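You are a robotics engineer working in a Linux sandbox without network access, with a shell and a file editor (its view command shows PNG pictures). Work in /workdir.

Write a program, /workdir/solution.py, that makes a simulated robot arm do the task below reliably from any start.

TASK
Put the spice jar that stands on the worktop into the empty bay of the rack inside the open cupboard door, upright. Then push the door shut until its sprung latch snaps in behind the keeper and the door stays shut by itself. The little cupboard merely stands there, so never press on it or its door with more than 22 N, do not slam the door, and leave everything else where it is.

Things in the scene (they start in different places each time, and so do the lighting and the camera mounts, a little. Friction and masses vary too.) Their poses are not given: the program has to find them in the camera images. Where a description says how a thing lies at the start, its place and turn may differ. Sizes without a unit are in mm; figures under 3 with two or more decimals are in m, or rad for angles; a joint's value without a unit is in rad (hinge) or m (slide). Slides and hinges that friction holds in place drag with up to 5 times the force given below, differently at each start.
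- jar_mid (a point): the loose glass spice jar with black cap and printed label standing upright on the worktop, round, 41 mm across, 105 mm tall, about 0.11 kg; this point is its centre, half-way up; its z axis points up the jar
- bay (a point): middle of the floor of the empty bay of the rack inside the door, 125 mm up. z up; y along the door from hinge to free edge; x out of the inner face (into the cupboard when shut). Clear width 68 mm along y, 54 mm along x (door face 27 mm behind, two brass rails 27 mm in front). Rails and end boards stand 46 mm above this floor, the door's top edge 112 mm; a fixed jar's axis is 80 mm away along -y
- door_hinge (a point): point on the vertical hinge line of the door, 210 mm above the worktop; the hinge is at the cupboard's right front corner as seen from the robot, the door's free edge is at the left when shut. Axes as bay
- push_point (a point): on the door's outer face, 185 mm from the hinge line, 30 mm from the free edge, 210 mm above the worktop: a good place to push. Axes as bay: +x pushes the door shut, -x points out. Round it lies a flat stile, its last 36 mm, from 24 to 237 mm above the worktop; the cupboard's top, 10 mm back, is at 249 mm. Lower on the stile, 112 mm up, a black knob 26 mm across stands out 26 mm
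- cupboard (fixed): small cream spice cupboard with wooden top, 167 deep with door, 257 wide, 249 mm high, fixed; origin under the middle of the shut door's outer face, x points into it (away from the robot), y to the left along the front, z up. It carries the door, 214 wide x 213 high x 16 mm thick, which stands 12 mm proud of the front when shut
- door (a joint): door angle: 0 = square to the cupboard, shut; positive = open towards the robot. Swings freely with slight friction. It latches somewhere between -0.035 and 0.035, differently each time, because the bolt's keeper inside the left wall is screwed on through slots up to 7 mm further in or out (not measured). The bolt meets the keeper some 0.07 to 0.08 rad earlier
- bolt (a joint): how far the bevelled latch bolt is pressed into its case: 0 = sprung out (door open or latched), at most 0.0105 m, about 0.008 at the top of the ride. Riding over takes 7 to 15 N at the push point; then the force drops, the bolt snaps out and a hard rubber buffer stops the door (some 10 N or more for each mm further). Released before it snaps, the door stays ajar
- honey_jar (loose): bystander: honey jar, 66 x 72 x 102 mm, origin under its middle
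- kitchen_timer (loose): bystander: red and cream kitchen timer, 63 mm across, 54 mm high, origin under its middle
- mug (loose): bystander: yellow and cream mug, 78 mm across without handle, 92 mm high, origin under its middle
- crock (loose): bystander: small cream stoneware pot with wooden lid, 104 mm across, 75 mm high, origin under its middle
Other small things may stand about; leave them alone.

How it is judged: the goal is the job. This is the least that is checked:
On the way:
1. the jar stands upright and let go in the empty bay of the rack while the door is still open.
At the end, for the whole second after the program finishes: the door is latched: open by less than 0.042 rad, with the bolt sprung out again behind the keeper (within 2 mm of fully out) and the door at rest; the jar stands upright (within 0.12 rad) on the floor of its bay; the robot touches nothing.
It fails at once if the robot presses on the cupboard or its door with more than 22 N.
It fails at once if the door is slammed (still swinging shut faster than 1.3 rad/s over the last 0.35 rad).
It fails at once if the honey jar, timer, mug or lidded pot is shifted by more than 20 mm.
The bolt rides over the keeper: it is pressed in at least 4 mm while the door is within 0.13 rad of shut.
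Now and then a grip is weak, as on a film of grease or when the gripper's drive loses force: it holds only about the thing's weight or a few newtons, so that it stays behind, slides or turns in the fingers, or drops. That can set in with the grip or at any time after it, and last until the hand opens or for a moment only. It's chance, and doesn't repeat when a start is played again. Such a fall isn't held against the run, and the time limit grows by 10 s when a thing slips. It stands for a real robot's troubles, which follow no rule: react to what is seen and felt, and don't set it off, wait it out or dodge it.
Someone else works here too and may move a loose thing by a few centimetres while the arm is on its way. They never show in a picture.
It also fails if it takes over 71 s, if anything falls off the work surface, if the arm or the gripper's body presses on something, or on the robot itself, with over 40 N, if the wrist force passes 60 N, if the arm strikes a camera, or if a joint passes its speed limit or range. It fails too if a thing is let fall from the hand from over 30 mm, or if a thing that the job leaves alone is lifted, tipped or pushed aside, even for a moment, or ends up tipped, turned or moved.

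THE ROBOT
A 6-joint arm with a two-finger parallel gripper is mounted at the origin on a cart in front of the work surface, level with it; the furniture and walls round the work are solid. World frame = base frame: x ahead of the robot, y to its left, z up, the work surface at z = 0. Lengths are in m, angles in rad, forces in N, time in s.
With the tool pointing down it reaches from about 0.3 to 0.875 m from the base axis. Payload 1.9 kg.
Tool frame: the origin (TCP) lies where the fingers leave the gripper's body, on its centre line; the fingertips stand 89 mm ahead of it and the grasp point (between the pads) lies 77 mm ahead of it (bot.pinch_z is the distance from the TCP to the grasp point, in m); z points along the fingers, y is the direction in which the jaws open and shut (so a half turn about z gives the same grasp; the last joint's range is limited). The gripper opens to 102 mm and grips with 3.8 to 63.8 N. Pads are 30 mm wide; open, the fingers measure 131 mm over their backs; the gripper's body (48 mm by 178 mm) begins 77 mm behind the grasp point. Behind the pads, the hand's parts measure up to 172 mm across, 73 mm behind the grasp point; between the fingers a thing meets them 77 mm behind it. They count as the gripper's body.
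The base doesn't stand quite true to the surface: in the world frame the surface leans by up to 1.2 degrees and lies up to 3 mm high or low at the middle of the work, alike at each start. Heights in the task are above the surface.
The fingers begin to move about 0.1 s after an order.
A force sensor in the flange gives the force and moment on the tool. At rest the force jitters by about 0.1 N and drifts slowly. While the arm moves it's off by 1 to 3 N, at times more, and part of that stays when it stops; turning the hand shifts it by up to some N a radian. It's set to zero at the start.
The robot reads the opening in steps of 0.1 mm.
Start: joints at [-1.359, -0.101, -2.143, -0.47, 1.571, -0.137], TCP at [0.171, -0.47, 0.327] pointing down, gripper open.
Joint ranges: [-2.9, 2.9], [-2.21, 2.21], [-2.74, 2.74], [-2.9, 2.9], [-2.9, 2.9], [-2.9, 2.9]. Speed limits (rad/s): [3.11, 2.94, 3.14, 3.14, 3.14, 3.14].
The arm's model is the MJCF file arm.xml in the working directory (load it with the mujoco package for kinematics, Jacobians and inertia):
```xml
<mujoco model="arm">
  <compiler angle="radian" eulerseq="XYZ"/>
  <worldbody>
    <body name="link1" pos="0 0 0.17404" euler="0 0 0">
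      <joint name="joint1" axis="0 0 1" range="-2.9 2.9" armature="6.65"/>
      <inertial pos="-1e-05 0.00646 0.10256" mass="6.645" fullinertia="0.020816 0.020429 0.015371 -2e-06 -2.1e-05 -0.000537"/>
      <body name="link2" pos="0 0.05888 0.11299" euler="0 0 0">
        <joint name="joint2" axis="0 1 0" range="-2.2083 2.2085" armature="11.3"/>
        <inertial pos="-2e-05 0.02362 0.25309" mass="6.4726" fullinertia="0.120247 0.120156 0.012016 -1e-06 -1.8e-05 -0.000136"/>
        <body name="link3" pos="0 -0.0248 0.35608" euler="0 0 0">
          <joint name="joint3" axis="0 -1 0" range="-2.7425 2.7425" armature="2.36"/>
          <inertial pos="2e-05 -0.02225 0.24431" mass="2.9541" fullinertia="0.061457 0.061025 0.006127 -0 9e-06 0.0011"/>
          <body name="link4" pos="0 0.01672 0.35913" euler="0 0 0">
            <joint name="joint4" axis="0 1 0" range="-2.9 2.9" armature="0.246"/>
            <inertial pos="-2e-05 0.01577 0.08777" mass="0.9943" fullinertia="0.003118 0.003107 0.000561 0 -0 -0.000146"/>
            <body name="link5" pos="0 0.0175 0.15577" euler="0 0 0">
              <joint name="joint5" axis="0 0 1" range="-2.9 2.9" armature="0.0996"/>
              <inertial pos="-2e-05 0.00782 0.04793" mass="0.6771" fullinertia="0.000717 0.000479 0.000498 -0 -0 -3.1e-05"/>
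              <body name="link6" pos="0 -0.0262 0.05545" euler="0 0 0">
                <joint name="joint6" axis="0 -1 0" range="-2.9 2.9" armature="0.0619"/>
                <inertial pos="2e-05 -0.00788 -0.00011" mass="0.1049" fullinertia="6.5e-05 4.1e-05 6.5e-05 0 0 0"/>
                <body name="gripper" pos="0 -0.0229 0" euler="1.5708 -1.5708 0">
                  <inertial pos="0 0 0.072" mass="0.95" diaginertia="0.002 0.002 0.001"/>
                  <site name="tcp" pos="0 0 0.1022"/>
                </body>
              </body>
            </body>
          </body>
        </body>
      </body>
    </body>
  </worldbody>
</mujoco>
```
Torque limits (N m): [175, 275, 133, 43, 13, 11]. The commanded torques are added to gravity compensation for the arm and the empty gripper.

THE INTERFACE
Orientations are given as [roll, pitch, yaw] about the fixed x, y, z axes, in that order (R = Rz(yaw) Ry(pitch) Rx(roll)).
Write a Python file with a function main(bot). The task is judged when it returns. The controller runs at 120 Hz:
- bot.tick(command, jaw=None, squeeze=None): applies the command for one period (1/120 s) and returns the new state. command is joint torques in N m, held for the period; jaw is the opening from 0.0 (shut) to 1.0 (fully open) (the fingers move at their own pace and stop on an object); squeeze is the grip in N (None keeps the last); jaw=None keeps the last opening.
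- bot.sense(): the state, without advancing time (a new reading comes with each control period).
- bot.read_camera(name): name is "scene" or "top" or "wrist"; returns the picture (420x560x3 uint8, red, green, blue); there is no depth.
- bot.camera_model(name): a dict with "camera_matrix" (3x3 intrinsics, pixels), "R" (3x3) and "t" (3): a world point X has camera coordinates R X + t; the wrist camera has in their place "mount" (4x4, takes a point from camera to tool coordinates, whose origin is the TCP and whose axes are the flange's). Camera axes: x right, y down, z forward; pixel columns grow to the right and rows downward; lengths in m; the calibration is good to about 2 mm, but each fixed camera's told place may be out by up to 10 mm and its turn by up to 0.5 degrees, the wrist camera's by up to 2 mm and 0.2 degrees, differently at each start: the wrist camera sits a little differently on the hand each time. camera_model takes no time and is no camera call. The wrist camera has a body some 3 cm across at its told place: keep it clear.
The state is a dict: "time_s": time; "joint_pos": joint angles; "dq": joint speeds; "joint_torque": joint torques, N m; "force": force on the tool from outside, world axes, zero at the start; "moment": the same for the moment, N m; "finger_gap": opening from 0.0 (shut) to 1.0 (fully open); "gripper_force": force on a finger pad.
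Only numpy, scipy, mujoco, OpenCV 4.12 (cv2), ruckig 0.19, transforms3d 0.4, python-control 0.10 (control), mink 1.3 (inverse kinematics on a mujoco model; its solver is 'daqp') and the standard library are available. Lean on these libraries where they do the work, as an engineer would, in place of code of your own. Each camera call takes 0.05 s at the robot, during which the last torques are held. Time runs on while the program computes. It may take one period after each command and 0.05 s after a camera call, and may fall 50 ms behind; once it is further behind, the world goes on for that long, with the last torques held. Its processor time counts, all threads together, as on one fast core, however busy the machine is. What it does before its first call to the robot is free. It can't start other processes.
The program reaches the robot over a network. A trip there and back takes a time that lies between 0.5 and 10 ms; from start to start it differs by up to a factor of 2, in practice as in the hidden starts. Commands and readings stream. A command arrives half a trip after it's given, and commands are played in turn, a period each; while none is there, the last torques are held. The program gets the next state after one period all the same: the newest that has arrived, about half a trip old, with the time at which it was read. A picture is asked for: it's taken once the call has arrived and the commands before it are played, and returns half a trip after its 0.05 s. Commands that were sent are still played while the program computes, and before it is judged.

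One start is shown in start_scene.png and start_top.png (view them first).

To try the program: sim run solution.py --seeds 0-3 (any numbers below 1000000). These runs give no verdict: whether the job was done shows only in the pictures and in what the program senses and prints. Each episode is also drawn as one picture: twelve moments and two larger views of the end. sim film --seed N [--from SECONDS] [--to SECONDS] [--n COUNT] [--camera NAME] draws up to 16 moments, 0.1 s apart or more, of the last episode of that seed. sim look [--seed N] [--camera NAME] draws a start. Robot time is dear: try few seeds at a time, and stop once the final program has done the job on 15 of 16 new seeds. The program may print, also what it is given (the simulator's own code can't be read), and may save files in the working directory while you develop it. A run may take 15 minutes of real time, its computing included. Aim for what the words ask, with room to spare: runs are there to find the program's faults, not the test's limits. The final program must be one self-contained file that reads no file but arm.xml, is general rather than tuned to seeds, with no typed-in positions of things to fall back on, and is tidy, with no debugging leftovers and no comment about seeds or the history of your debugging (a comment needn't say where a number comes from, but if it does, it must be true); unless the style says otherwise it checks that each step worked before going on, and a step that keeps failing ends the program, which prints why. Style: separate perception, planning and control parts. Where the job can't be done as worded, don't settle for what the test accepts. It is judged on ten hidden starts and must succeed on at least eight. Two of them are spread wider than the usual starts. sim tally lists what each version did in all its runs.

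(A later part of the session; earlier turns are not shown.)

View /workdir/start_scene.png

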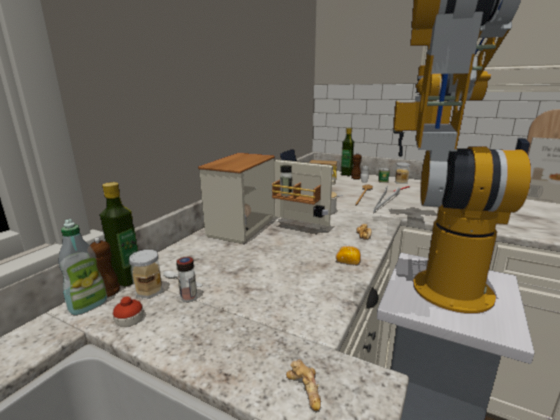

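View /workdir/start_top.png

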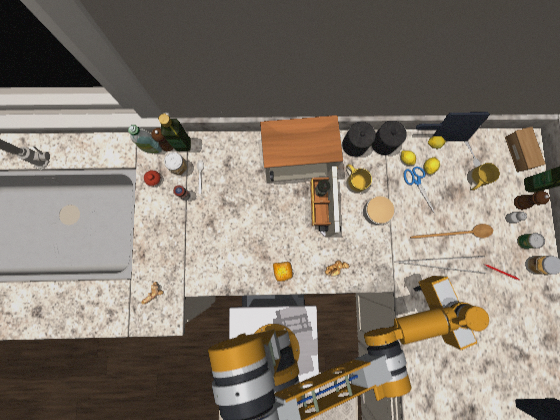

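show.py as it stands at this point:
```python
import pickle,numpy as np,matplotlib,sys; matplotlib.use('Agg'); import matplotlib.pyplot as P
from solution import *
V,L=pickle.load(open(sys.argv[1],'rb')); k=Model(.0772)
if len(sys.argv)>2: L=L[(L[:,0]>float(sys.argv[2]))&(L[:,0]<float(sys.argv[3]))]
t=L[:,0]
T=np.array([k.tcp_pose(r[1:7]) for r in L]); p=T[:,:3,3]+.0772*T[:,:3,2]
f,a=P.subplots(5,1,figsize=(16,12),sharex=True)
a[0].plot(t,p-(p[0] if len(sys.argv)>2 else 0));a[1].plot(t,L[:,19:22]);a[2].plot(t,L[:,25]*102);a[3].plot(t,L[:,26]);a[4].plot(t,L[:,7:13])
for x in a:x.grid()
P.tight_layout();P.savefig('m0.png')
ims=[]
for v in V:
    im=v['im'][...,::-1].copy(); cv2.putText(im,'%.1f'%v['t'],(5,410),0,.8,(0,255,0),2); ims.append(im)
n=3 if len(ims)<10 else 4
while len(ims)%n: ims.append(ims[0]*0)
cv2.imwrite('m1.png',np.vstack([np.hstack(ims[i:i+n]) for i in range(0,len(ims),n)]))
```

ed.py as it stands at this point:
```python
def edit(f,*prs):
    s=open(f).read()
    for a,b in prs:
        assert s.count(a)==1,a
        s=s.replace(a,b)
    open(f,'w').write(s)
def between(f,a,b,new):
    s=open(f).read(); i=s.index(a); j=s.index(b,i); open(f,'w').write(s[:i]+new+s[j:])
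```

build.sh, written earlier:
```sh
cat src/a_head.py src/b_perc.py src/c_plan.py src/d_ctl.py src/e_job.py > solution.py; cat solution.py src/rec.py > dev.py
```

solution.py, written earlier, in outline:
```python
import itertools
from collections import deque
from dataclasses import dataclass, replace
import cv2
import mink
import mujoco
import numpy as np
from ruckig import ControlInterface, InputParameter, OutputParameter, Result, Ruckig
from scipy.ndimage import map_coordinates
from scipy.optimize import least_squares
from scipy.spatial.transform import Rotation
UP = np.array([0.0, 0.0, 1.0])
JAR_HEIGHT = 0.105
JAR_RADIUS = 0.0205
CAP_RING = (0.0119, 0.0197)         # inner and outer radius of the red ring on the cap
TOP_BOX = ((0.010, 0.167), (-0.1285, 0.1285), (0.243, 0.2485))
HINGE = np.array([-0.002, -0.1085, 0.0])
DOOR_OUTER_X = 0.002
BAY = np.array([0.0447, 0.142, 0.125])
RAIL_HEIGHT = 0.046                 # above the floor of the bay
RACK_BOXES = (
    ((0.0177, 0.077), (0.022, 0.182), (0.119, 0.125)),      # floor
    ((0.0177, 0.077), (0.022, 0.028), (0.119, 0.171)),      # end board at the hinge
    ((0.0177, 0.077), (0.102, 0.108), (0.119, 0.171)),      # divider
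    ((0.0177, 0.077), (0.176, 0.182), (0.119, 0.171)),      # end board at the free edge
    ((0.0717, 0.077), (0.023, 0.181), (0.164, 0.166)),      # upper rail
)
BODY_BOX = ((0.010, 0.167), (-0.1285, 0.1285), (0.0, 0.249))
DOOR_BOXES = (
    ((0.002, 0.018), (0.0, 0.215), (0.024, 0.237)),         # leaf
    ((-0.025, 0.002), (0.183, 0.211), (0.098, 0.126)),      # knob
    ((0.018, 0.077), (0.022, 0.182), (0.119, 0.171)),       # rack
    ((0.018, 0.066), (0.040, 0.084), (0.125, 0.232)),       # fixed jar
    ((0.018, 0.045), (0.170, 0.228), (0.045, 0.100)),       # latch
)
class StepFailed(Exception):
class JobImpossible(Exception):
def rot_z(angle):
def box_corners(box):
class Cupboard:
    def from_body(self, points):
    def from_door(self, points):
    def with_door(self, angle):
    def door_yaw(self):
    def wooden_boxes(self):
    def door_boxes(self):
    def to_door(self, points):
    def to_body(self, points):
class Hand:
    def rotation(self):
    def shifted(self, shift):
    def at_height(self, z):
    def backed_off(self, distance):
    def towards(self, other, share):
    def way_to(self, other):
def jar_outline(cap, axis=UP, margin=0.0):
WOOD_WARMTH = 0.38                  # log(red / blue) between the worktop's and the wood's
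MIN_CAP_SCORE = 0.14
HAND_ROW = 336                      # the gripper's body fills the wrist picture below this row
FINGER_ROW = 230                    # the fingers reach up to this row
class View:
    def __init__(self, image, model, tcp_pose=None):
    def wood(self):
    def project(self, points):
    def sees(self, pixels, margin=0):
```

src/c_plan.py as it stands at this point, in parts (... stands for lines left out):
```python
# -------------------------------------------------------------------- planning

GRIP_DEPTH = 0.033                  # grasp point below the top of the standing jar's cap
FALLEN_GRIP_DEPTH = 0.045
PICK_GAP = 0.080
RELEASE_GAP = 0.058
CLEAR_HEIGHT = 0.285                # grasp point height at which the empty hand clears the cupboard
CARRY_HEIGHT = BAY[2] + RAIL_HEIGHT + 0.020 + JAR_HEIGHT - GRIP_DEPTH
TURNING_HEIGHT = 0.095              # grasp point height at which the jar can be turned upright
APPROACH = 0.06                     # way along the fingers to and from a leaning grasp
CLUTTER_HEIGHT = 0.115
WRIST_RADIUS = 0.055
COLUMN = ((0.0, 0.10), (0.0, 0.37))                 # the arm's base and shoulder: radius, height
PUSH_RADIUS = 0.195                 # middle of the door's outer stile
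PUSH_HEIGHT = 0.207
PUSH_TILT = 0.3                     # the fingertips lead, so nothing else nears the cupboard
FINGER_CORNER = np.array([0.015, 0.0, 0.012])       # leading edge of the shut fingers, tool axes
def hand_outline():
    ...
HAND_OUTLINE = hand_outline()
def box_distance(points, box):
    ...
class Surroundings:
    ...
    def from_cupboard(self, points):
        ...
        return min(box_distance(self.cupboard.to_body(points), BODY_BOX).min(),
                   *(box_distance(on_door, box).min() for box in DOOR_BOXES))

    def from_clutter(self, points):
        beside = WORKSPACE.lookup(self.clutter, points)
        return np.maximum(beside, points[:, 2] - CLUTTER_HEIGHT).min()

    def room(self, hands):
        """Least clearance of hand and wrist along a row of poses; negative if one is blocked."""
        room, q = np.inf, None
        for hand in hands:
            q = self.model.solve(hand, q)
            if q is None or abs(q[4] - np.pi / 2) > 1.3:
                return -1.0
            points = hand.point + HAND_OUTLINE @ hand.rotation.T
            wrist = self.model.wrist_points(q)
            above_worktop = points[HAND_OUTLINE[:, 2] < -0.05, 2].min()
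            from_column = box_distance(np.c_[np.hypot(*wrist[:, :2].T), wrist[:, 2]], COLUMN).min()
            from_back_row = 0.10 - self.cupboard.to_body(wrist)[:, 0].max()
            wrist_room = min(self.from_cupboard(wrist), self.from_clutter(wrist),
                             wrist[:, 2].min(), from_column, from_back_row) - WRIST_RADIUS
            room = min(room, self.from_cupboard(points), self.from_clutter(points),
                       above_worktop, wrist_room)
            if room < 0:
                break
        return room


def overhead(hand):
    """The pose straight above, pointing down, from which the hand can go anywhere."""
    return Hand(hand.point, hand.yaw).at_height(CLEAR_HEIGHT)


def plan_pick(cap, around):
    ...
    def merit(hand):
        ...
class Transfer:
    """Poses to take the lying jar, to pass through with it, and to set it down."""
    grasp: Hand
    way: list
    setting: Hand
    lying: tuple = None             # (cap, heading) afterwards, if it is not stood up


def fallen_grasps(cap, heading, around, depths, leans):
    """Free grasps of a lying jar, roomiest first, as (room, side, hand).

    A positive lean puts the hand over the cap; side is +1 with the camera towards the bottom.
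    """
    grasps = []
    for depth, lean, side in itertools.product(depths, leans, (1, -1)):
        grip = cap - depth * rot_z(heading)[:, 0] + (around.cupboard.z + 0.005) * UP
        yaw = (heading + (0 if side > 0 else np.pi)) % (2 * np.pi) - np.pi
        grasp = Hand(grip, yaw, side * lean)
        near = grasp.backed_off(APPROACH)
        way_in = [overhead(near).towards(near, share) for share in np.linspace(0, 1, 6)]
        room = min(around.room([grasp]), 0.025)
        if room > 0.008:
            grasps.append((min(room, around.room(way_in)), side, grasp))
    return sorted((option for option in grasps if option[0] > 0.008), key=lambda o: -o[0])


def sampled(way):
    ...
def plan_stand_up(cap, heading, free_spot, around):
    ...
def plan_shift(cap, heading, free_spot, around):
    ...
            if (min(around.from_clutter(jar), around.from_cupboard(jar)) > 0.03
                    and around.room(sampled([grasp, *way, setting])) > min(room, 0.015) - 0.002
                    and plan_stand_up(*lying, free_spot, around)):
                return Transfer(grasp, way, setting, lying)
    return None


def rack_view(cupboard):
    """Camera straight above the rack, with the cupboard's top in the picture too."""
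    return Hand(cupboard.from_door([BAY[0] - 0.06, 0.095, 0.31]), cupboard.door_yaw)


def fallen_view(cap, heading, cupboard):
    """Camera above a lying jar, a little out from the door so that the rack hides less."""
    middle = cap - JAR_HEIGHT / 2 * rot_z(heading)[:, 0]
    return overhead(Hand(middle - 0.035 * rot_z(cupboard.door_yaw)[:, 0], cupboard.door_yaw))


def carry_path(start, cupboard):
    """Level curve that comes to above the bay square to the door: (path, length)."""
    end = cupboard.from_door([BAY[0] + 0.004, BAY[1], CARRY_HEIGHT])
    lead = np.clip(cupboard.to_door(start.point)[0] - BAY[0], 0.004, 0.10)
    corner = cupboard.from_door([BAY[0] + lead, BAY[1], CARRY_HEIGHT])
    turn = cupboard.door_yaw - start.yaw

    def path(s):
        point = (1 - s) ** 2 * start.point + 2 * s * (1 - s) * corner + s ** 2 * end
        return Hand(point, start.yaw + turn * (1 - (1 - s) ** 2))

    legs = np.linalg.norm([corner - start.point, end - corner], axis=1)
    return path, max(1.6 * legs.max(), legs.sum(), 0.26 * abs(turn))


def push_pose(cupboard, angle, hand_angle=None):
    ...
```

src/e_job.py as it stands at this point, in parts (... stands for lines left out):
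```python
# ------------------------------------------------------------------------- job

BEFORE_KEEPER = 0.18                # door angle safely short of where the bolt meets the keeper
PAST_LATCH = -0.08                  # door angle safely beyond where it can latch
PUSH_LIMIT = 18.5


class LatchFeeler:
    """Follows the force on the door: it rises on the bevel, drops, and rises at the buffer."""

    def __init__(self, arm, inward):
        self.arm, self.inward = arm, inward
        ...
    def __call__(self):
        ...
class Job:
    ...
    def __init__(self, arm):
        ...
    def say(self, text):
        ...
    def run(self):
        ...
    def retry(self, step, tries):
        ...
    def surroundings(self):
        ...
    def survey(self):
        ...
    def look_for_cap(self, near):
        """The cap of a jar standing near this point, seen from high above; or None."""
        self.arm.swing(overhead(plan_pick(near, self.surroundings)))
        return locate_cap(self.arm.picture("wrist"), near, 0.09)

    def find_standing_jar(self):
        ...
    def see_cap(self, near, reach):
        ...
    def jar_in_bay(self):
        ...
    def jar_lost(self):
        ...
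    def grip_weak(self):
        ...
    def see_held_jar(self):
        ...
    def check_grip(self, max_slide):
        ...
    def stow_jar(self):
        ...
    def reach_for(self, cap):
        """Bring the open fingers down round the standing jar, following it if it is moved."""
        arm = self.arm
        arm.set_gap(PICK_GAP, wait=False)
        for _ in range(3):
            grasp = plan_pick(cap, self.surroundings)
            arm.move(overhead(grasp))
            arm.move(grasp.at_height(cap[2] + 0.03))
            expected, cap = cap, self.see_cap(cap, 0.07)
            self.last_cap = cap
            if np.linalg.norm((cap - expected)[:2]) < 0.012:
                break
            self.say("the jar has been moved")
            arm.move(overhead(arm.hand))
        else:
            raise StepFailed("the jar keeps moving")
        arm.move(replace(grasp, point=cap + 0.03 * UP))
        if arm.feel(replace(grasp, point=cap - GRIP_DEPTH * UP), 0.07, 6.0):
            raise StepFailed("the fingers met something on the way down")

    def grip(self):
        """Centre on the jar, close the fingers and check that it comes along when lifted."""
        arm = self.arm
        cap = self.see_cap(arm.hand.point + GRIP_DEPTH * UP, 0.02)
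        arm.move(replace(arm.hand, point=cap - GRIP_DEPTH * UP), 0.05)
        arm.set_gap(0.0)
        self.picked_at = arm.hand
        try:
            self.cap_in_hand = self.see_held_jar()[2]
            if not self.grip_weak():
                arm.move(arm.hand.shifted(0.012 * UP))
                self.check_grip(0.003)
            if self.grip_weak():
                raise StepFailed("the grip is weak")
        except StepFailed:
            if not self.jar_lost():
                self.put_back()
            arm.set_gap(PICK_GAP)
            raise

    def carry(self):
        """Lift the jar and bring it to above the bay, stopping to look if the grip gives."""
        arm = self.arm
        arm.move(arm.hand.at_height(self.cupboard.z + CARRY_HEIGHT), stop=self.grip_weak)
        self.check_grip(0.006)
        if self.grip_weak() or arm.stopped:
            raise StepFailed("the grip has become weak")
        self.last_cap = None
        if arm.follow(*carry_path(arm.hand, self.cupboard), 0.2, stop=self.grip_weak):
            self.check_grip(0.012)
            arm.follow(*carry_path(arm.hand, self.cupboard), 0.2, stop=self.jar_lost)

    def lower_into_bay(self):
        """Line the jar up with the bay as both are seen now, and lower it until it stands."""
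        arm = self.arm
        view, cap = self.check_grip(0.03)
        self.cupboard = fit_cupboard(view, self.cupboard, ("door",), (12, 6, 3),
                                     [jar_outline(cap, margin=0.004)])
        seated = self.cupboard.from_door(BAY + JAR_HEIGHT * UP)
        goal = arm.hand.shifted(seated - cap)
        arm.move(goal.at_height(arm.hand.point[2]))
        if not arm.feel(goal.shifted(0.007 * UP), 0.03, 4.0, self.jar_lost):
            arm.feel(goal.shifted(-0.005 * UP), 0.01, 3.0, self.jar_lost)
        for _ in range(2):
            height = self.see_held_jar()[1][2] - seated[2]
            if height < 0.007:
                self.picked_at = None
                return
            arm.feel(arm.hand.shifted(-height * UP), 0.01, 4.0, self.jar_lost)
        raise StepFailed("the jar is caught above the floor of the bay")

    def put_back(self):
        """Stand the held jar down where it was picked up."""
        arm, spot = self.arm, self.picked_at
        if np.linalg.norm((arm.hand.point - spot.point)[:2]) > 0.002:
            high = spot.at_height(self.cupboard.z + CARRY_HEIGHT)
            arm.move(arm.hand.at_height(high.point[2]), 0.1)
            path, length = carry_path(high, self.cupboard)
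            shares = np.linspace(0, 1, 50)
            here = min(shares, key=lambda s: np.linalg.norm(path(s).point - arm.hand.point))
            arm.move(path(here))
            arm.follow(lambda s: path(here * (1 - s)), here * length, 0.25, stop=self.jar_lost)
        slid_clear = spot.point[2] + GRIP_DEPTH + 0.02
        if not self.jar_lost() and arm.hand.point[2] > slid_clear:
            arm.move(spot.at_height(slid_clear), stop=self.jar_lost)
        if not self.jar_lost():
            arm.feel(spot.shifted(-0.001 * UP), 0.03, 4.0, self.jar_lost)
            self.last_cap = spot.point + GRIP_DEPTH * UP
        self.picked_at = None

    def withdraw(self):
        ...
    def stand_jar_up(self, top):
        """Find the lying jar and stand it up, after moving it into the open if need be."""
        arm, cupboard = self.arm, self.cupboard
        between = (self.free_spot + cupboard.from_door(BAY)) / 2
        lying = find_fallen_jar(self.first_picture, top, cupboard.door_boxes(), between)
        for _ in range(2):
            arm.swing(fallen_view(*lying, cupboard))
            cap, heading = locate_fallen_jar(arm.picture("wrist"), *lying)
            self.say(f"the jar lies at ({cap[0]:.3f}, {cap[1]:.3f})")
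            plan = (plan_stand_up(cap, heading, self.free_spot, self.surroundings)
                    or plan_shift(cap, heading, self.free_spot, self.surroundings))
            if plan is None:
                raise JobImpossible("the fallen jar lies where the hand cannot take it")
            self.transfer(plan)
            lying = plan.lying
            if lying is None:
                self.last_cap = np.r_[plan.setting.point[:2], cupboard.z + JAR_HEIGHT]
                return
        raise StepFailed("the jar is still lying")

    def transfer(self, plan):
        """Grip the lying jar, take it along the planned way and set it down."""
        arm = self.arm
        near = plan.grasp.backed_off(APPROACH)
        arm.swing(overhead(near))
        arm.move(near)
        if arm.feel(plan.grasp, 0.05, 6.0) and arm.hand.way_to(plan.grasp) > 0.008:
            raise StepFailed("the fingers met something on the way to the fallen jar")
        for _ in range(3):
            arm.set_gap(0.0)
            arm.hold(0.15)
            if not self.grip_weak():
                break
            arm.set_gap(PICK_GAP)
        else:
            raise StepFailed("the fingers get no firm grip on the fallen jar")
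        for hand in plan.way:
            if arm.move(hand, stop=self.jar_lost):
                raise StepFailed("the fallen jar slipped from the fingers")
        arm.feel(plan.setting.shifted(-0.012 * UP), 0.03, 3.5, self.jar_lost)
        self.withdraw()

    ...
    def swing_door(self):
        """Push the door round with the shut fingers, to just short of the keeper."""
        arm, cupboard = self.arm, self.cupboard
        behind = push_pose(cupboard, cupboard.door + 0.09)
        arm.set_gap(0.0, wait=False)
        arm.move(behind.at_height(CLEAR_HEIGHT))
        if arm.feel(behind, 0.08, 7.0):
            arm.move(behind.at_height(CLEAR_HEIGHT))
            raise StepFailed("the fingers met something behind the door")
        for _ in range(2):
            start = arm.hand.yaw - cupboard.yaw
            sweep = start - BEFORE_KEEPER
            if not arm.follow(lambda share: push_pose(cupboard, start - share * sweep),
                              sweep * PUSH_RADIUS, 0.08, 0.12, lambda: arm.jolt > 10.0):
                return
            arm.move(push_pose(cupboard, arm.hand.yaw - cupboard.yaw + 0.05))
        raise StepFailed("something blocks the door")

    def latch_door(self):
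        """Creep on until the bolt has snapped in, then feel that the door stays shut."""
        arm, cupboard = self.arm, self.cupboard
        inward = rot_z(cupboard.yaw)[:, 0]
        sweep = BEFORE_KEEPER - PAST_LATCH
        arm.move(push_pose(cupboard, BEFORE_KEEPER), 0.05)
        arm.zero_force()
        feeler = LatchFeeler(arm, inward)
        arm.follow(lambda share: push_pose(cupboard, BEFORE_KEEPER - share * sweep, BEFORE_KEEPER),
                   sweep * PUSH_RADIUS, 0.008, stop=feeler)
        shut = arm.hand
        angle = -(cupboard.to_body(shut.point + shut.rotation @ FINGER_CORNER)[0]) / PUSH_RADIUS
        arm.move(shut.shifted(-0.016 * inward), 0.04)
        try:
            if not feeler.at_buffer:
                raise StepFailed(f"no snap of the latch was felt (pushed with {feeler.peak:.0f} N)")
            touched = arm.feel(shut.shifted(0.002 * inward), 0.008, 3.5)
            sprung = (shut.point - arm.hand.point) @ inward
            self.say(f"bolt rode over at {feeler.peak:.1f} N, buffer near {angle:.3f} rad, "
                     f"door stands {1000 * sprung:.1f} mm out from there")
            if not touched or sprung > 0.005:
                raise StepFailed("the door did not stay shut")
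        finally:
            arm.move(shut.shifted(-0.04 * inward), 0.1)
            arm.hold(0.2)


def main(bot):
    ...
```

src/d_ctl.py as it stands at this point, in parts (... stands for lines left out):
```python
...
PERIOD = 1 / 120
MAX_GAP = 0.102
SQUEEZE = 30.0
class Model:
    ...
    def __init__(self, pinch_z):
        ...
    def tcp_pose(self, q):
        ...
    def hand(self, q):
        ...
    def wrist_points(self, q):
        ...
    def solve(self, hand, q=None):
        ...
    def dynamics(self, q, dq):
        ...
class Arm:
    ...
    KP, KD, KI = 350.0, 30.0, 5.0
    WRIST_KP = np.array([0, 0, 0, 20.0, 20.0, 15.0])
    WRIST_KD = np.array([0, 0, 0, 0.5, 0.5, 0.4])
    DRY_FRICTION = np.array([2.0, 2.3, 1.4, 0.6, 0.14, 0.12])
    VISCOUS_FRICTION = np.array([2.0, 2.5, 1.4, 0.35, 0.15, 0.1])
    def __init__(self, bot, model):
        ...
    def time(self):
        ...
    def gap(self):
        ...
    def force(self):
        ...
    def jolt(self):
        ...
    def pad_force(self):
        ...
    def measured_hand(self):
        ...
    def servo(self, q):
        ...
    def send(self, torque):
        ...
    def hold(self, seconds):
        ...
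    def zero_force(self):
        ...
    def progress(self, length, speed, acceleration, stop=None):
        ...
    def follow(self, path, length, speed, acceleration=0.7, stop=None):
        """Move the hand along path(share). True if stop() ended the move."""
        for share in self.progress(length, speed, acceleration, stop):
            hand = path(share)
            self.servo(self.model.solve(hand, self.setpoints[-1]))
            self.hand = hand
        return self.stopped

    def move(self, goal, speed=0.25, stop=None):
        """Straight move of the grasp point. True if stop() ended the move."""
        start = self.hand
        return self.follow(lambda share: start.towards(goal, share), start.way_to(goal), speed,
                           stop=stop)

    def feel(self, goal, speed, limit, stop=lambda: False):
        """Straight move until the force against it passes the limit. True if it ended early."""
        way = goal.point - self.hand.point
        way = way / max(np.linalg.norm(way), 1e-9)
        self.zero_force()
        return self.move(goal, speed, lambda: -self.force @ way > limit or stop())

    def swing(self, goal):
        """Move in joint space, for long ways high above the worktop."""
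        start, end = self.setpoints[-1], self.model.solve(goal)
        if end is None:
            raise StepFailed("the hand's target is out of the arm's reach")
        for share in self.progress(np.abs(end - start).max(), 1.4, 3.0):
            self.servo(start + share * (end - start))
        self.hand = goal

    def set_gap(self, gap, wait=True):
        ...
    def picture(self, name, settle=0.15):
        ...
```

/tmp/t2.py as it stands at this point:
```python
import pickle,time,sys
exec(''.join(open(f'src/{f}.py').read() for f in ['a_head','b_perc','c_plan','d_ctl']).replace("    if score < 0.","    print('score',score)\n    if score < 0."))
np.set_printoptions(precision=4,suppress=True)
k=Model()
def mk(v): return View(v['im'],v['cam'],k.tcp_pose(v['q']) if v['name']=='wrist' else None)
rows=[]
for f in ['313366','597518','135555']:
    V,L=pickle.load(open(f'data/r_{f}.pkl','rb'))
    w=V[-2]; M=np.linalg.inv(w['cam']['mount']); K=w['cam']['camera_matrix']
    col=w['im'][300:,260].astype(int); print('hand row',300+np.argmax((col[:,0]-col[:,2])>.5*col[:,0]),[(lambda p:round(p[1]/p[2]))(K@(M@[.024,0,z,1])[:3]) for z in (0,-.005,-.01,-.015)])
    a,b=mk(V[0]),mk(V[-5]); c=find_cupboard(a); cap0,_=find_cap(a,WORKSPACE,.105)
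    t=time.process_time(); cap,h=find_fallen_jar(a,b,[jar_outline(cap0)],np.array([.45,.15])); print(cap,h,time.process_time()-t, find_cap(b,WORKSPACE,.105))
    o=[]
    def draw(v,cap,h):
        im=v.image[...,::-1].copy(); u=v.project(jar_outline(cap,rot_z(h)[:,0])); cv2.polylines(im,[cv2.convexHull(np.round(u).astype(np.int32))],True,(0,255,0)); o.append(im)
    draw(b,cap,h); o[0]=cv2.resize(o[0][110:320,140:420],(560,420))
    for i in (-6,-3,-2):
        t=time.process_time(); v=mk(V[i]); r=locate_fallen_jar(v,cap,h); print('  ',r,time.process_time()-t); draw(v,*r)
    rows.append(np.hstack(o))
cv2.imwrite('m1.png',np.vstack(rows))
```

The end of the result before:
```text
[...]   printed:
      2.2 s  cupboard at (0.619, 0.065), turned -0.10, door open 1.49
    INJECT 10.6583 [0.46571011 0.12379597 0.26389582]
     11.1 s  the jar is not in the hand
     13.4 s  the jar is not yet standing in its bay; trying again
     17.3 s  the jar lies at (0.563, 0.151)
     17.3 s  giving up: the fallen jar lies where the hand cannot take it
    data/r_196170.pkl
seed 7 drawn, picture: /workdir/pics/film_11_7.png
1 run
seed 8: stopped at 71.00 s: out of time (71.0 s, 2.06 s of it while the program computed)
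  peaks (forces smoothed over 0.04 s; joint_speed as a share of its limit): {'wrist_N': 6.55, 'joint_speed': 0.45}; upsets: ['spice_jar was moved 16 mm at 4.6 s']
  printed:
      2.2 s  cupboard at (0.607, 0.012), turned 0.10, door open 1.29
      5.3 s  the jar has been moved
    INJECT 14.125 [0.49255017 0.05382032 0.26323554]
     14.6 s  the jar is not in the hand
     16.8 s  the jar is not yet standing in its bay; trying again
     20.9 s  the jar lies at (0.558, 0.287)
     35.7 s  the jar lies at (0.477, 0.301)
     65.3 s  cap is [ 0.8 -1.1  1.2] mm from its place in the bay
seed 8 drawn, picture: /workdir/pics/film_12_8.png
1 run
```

```bash
cd /workdir; ls -t data | head -3; python show.py data/r_196170.pkl; sim film --seed 7 --from 10.6 --to 13 --n 16;  sim film --seed 8 --from 14 --to 50 --n 16
```

View /workdir/m1.png

```text
r_196170.pkl
r_956553.pkl
r_488583.pkl
picture: /workdir/pics/part_1_7.png
picture: /workdir/pics/part_2_8.png
```

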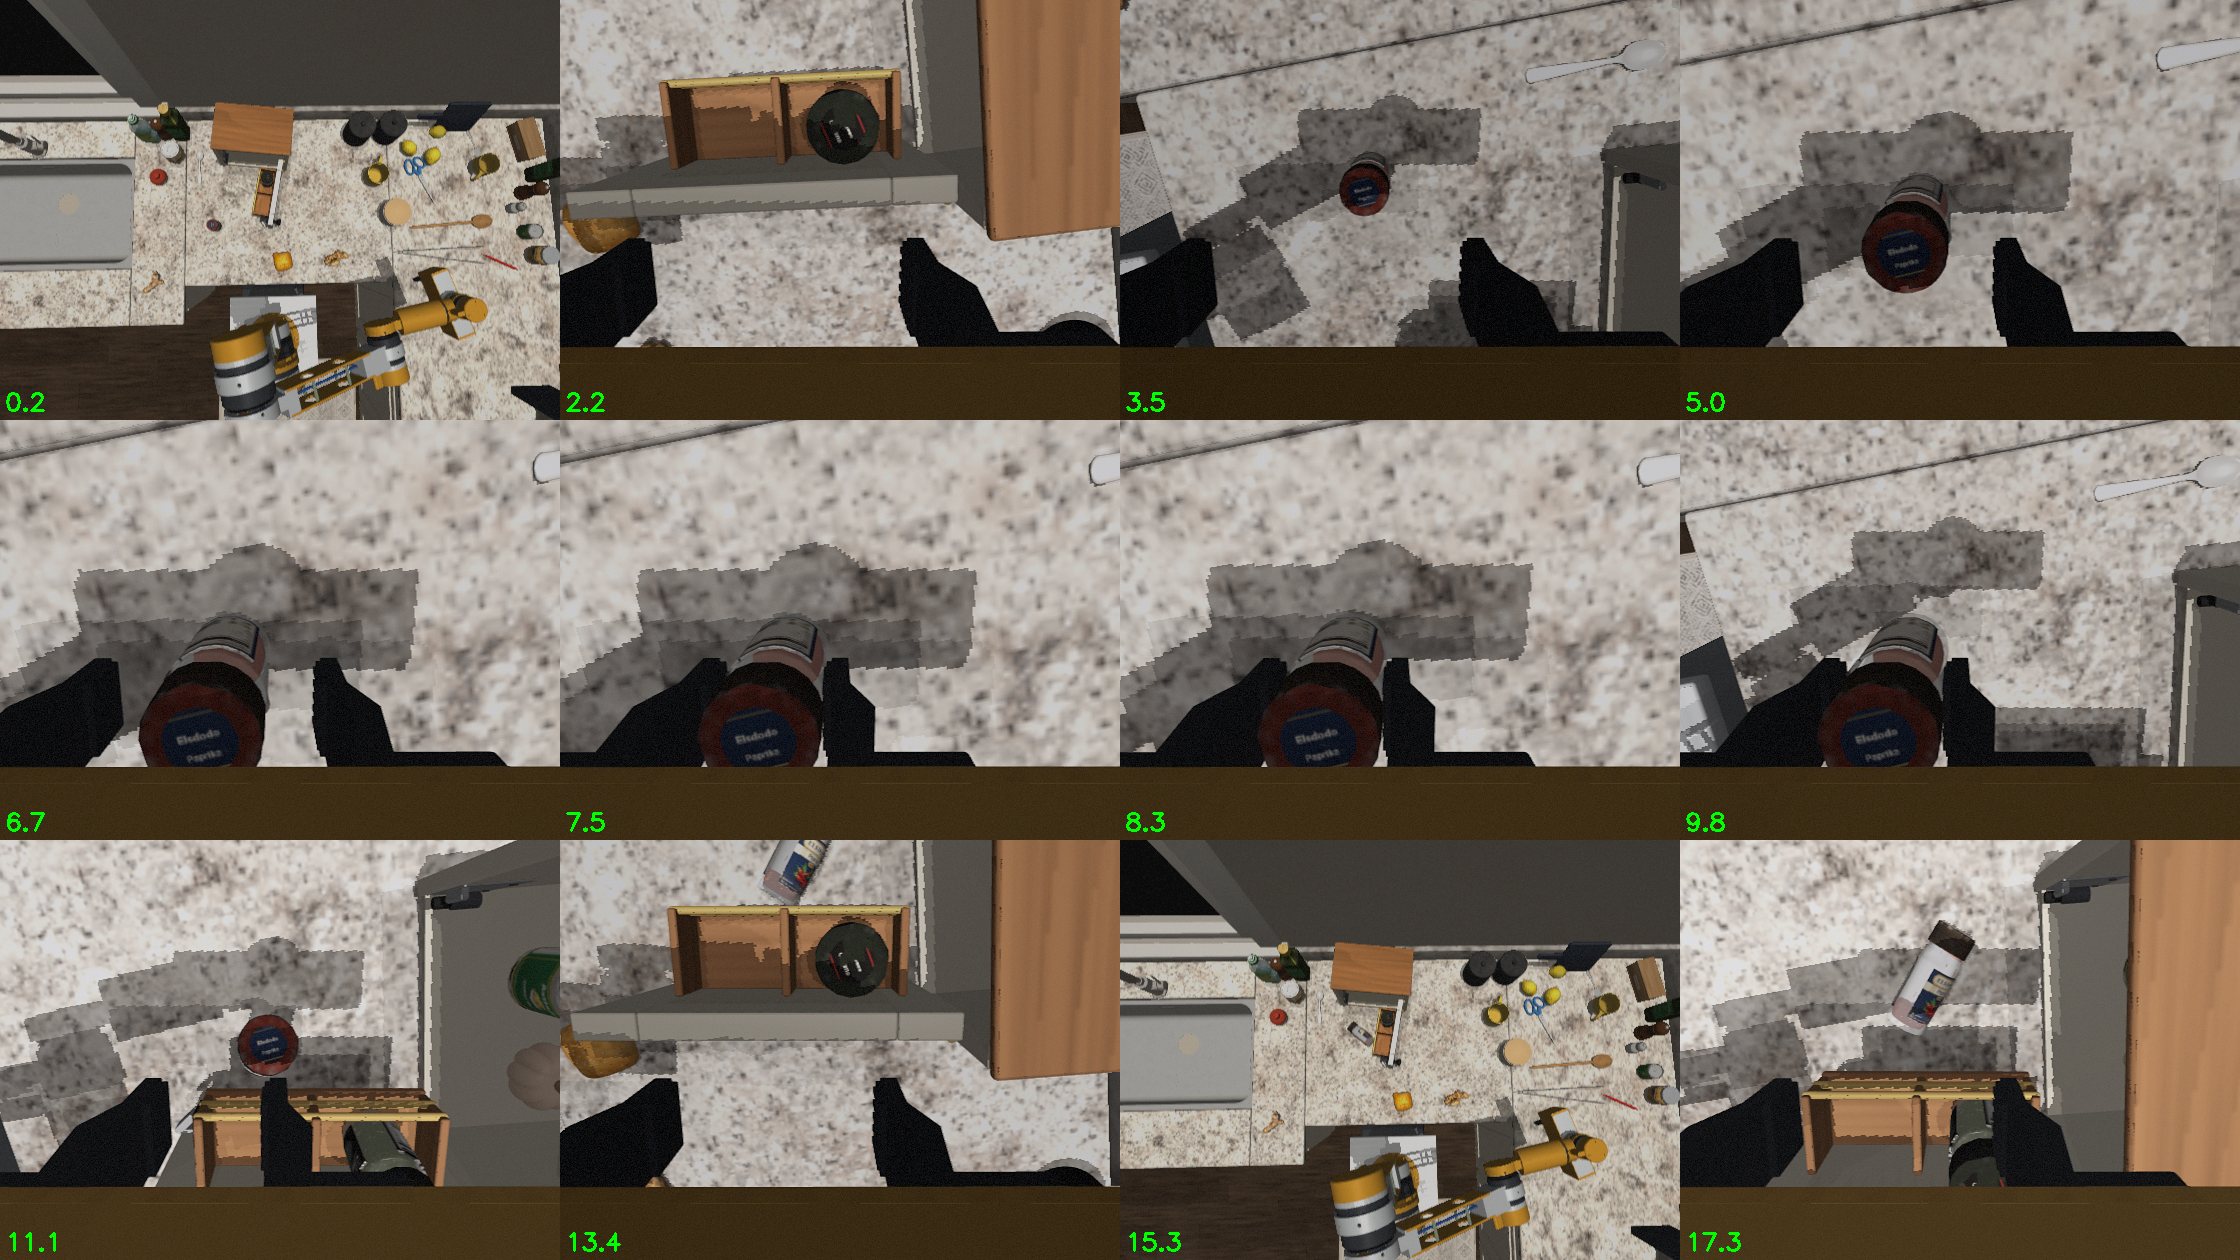

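View /workdir/pics/part_2_8.png

```bash
cd /workdir; sim film --seed 8 --from 14 --to 17 --n 16
```

View /workdir/pics/part_3_8.png

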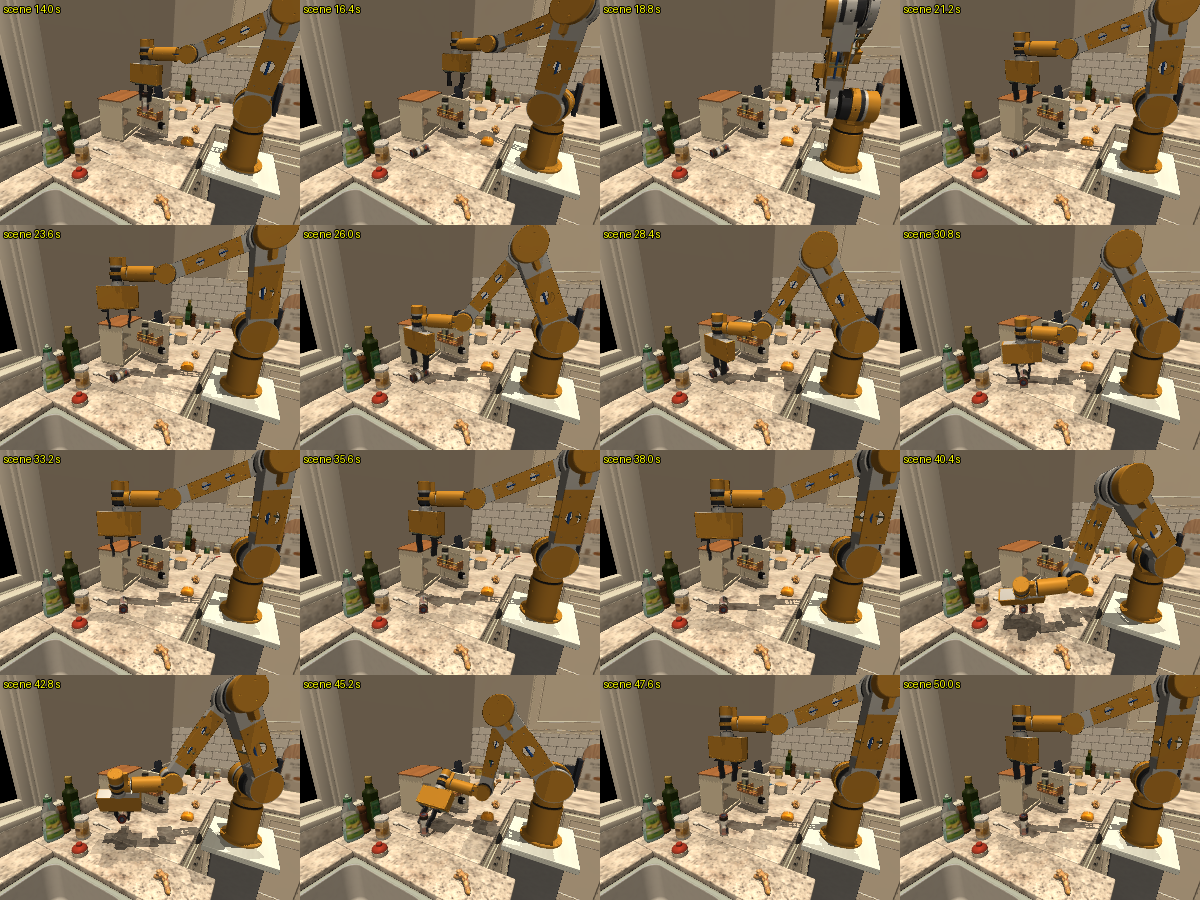

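```text
picture: /workdir/pics/part_3_8.png
```

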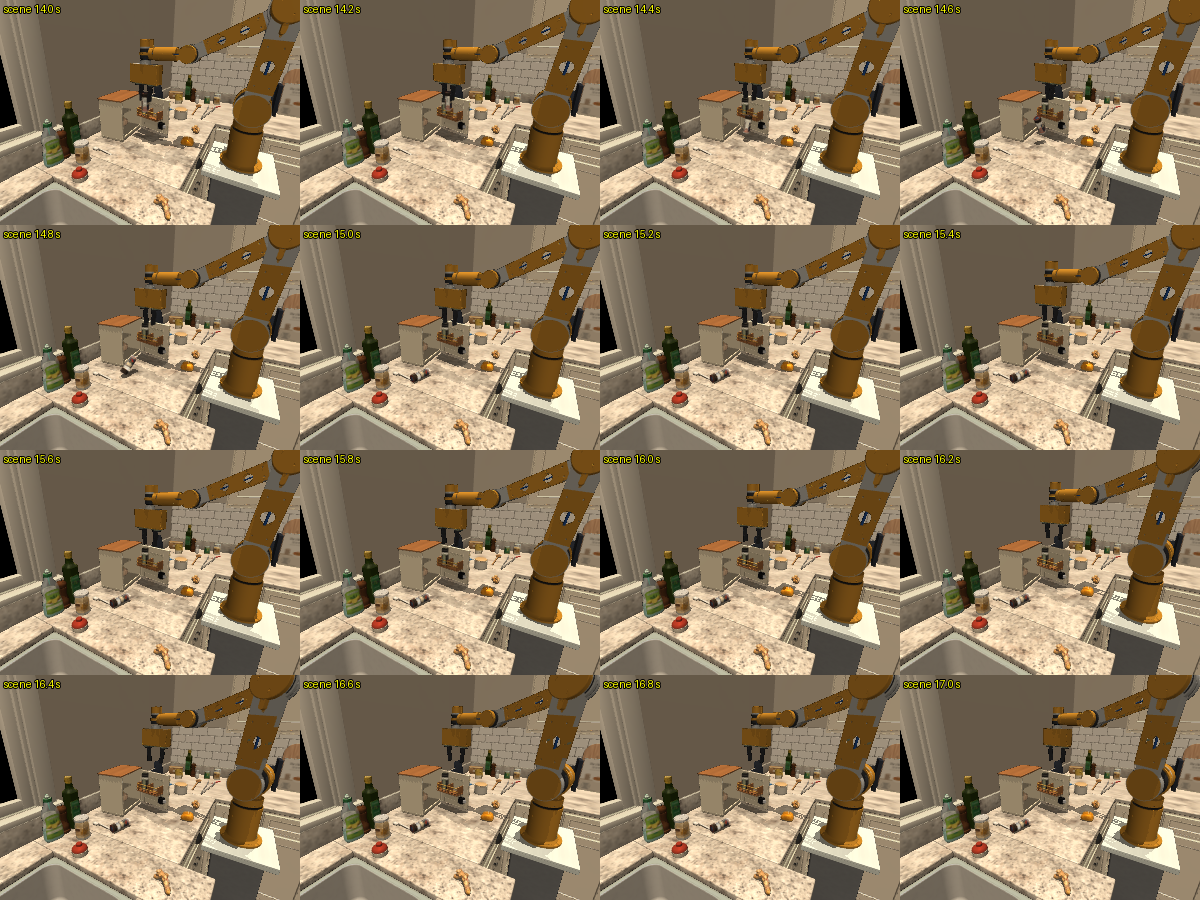

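```bash
cd /workdir; python - <<'E'
from ed import *
between('src/c_plan.py','    def room(self, hands):','def overhead','''    def hand_room(self, hand):
        points = hand.point + HAND_OUTLINE @ hand.rotation.T
        above_worktop = points[HAND_OUTLINE[:, 2] < -0.05, 2].min()
        return min(self.from_cupboard(points), self.from_clutter(points), above_worktop)

    def wrist_room(self, q):
        points = self.model.wrist_points(q)
        from_column = box_distance(np.c_[np.hypot(*points[:, :2].T), points[:, 2]], COLUMN).min()
        from_back_row = BACK_ROW - self.cupboard.to_body(points)[:, 0].max()
        return min(self.from_cupboard(points), self.from_clutter(points), points[:, 2].min(),
                   from_column, from_back_row) - WRIST_RADIUS

    def passable(self, way, margin):
        """Whether the arm reaches all along these poses, hand and wrist keeping the margin."""
        hands = [a.towards(b, share) for a, b in zip(way, way[1:]) for share in (0, 0.3, 0.65)]
        hands.append(way[-1])
        if any(self.hand_room(hand) < margin for hand in hands):
            return False
        q = None
        for hand in hands:
            q = self.model.solve(hand, q)
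            if q is None or abs(q[4] - np.pi / 2) > 1.3 or self.wrist_room(q) < margin:
                return False
        return True


''')
between('src/c_plan.py','def fallen_grasps','def rack_view','''def fallen_grasps(cap, heading, around, options, count):
    """The roomiest free grasps of a lying jar, as (hand, side, the cap once gripped).

    An option is (depth below the cap, lean of the hand over the cap, skew of the pads to the
    jar, which closing takes out). Side is +1 with the camera towards the jar's bottom.
    """
    grasps = []
    for (depth, lean, skew), side in itertools.product(options, (1, -1)):
        grip = cap - depth * rot_z(heading)[:, 0] + (around.cupboard.z + 0.005) * UP
        yaw = (heading + skew + (0 if side > 0 else np.pi)) % (2 * np.pi) - np.pi
        hand = Hand(grip, yaw, side * lean)
        merit = (min(around.hand_room(hand), 0.025) - 0.005 * abs(skew)
                 - 0.001 * abs(yaw - around.cupboard.door_yaw))
        gripped = (np.r_[(grip + depth * rot_z(heading + skew)[:, 0])[:2], cap[2]], heading + skew)
        grasps.append((merit, hand, side, gripped))
    free = ((hand, side, gripped) for _, hand, side, gripped in sorted(grasps, key=lambda g: -g[0])
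            if around.passable(way_in(hand), TIGHT))
    return itertools.islice(free, count)


def way_in(hand):
    near = hand.backed_off(APPROACH)
    return [overhead(near), overhead(near).towards(near, 0.5), near, hand]


def plan_stand_up(cap, heading, free_spot, around):
    """Grip the lying jar with a leaning hand and stand it down a quarter turn on; or None.

    The jar is stood on the way from where it lies to a spot known to be free.
    """
    height = around.cupboard.z + JAR_HEIGHT - FALLEN_GRIP_DEPTH
    options = [(FALLEN_GRIP_DEPTH, lean, 0.0) for lean in (0.8, 0.6, 1.0, 0.4, 0.25)]
    for grasp, side, _ in fallen_grasps(cap, heading, around, options, 4):
        for turn, share in itertools.product((0, 0.7, -0.7, 1.4, -1.4, 2.1, -2.1), (0.3, 0.65, 1)):
            spot = grasp.point + share * (free_spot - grasp.point)
            setting = Hand(spot, grasp.yaw + turn, grasp.tilt - side * np.pi / 2).at_height(height)
            way = [grasp.at_height(TURNING_HEIGHT), setting.at_height(TURNING_HEIGHT)]
            if (around.from_cupboard(setting.point[None] + 0.1 * UP) > 0.09
                    and around.passable(way_in(setting)[::-1], 2 * TIGHT)
                    and around.passable([grasp, *way, setting], TIGHT)):
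                return Transfer(grasp, way, setting)
    return None


def plan_shift(cap, heading, free_spot, around):
    """Lay a jar that cannot be stood up from where it lies somewhere it can be; or None."""
    depths = (JAR_HEIGHT / 2, 0.085, 0.02)
    options = [*itertools.product(depths, (0.0, -0.4, 0.4), (0.0, 0.5, -0.5)),
               *itertools.product(depths, (-0.8, 0.8, -1.05), (0.0,))]
    for grasp, _, (held_cap, held_heading) in fallen_grasps(cap, heading, around, options, 4):
        for turn, share in itertools.product((0, 0.9, -0.9, 1.7, -1.7), (0.5, 0.75, 1)):
            shift = share * (free_spot - grasp.point) * [1, 1, 0]
            setting = Hand(grasp.point + shift, grasp.yaw + turn, grasp.tilt)
            lying = (setting.point + rot_z(turn) @ (held_cap - grasp.point), held_heading + turn)
            jar = jar_outline(lying[0], rot_z(lying[1])[:, 0])
            way = [hand.shifted(0.025 * UP) for hand in (grasp, grasp.shifted(shift / 2), setting)]
            if (min(around.from_clutter(jar), around.from_cupboard(jar)) > 0.03
                    and around.passable([grasp, *way, *way_in(setting)[::-1]], TIGHT)
                    and plan_stand_up(*lying, free_spot, around)):
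                return Transfer(grasp, way, setting, lying)
    return None


''')
between('src/c_plan.py','def fallen_view','def carry_path','''def fallen_view(cap, heading, yaw):
    """Camera above a lying jar and a little to its own side, so that the fingers hide nothing."""
    middle = cap - JAR_HEIGHT / 2 * rot_z(heading)[:, 0]
    return overhead(Hand(middle - 0.035 * rot_z(yaw)[:, 0], yaw))


''')
edit('src/c_plan.py',("PICK_GAP = 0.080","PICK_GAP = 0.088"),
("CLUTTER_HEIGHT = 0.115","TIGHT = 0.008                       # least clearance of the hand when taking a fallen jar\nCLUTTER_HEIGHT = 0.115              # taken for other things, whose heights are not measured\nBACK_ROW = 0.10                     # behind the cupboard's front, things may be taller than that"))
edit('src/e_job.py',("""        for _ in range(2):
            arm.swing(fallen_view(*lying, cupboard))""","""        yaw = cupboard.door_yaw
        for _ in range(2):
            arm.swing(fallen_view(*lying, yaw))"""),
("            lying = plan.lying\n","            lying, yaw = plan.lying, plan.setting.yaw\n"),
("""        for _ in range(3):
            grasp = plan_pick(cap, self.surroundings)
            arm.move(overhead(grasp))
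""","""        for _ in range(3):
            grasp = plan_pick(cap, self.surroundings)
            if arm.hand.way_to(grasp) > 0.12 or abs(grasp.yaw - arm.hand.yaw) > 0.15:
                arm.move(overhead(arm.hand))
                arm.move(overhead(grasp))
"""),
("""            self.say("the jar has been moved")
            arm.move(overhead(arm.hand))
""","""            self.say("the jar has been moved")
"""),
("""        return locate_cap(self.arm.picture("wrist"), near, 0.09)
""","""        cap = locate_cap(self.arm.picture("wrist"), near, 0.09)
        return cap if cap is not None and abs(cap[2] - near[2]) < 0.025 else None
"""),
("arm.move(arm.hand.shifted(0.012 * UP))","arm.move(arm.hand.shifted(0.012 * UP), *GENTLY)"),
("arm.move(arm.hand.at_height(self.cupboard.z + CARRY_HEIGHT), stop=self.grip_weak)","arm.move(arm.hand.at_height(self.cupboard.z + CARRY_HEIGHT), *GENTLY, self.grip_weak)"),
("self.cupboard), 0.2, stop=self.grip_weak)","self.cupboard), *GENTLY, self.grip_weak)"),
("self.cupboard), 0.2, stop=self.jar_lost)","self.cupboard), *GENTLY, self.jar_lost)"),
("here * length, 0.25, stop=self.jar_lost)","here * length, *GENTLY, self.jar_lost)"),
("arm.move(spot.at_height(slid_clear), stop=self.jar_lost)","arm.move(spot.at_height(slid_clear), *GENTLY, self.jar_lost)"),
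("arm.move(hand, stop=self.jar_lost)","arm.move(hand, *GENTLY, self.jar_lost)"),
("PUSH_LIMIT = 18.5","PUSH_LIMIT = 18.5\nGENTLY = (0.25, 0.7)                # speed and acceleration with the jar in the hand"),
("sweep * PUSH_RADIUS, 0.08, 0.12,","sweep * PUSH_RADIUS, 0.09, 0.12,"),
("arm.feel(shut.shifted(0.002 * inward), 0.008, 3.5)","arm.feel(shut.shifted(0.002 * inward), 0.012, 3.5)"),
("""        arm.swing(overhead(near))""","""        arm.swing(overhead(near))"""))
edit('src/d_ctl.py',("def move(self, goal, speed=0.25, stop=None):","def move(self, goal, speed=0.35, acceleration=1.2, stop=None):"),
("""start.way_to(goal), speed,
                           stop=stop)""","""start.way_to(goal), speed,
                           acceleration, stop)"""),
("self.move(goal, speed, lambda","self.move(goal, speed, 0.7, lambda"),
("max(), 1.4, 3.0)","max(), 1.8, 4.5)"))
E
sh build.sh
cat > /tmp/t5.py <<'E'
import sys,time,pickle; sys.path.insert(0,'.')
from solution import *
np.set_printoptions(precision=3,suppress=True)
k=Model(.0772)
def mk(v): return View(v['im'],v['cam'],k.tcp_pose(v['q']) if v['name']=='wrist' else None)
rng=np.random.default_rng(0)
for f in ['196170','597518','488583']:
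    V,L=pickle.load(open(f'data/r_{f}.pkl','rb'))
    a=mk(V[0]); c=find_cupboard(a); cap0,_=find_cap(a,WORKSPACE,.105)
    cl=clutter_distance(a,[jar_outline(cap0),*c.wooden_boxes(),*c.door_boxes()])
    S=Surroundings(c,cl,k); n=[0,0,0]; T=[]
    cases=[(np.array([.563,.151,.0205]),1.03)] if f=='196170' else []
    while len(cases)<50:
        m=c.from_door([rng.uniform(.06,.35),rng.uniform(.04,.26),.0205]); h=rng.uniform(0,6.28); cap=m+.0525*rot_z(h)[:,0]
        J=jar_outline(cap,rot_z(h)[:,0])
        if S.from_cupboard(J)>0 and S.from_clutter(J)>0: cases.append((cap,h))
    for cap,h in cases:
        t=time.process_time(); pl=plan_stand_up(cap,h,cap0,S) or plan_shift(cap,h,cap0,S); T.append(time.process_time()-t)
        n[2 if pl is None else int(pl.lying is not None)]+=1
        if pl is None: print('  fail',cap,c.to_door(cap-.0525*rot_z(h)[:,0]),round(h,2),round(T[-1],2))
    print(n,np.sort(T)[-5:])
E
python /tmp/t5.py
```

```text
  fail [0.455 0.042 0.021] [0.065 0.219 0.021] 5.73 0.22
  fail [0.359 0.103 0.021] [0.111 0.23  0.021] 3.4 0.25
  fail [0.502 0.062 0.021] [0.091 0.178 0.021] 5.82 0.23
  fail [0.483 0.073 0.021] [0.068 0.198 0.021] 0.1 0.11
  fail [0.455 0.106 0.021] [0.079 0.225 0.021] 0.42 0.14
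[19, 26, 5] [0.702 0.993 1.244 1.346 2.351]
  fail [ 0.449 -0.034  0.021] [0.077 0.124 0.021] 2.7 0.11
  fail [ 0.549 -0.002  0.021] [0.111 0.125 0.021] 0.39 0.14
  fail [ 0.6   -0.102  0.021] [0.081 0.055 0.021] 5.46 0.11
  fail [ 0.545 -0.04   0.021] [0.093 0.13  0.021] 0.0 0.12
  fail [ 0.429 -0.026  0.021] [0.081 0.145 0.021] 2.69 0.17
[34, 11, 5] [0.239 0.263 0.29  0.3   0.355]
  fail [0.398 0.183 0.021] [0.115 0.23  0.021] 3.54 1.6
  fail [0.639 0.334 0.021] [0.262 0.112 0.021] 1.1 0.34
  fail [0.618 0.336 0.021] [0.334 0.084 0.021] 3.22 0.24
  fail [0.605 0.059 0.021] [0.067 0.076 0.021] 5.55 0.1
  fail [0.508 0.092 0.021] [0.081 0.094 0.021] 3.61 0.1
  fail [0.538 0.087 0.021] [0.1   0.109 0.021] 4.5 0.13
  fail [0.477 0.176 0.021] [0.091 0.139 0.021] 2.48 0.13
  fail [0.622 0.302 0.021] [0.277 0.059 0.021] 2.67 0.12
  fail [0.689 0.312 0.021] [0.347 0.098 0.021] 5.22 0.21
  fail [0.55  0.159 0.021] [0.11  0.169 0.021] 6.02 0.23
  fail [0.545 0.407 0.021] [0.318 0.179 0.021] 2.24 0.21
  fail [0.45  0.16  0.021] [0.109 0.167 0.021] 3.37 0.14
  fail [0.4   0.168 0.021] [0.117 0.254 0.021] 4.21 1.98
  fail [0.631 0.266 0.021] [0.198 0.097 0.021] 0.98 0.1
  fail [0.67  0.286 0.021] [0.236 0.082 0.021] 0.74 0.1
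  fail [0.472 0.115 0.021] [0.08  0.21  0.021] 5.16 0.89
[12, 22, 16] [1.156 1.322 1.489 1.597 1.982]
```

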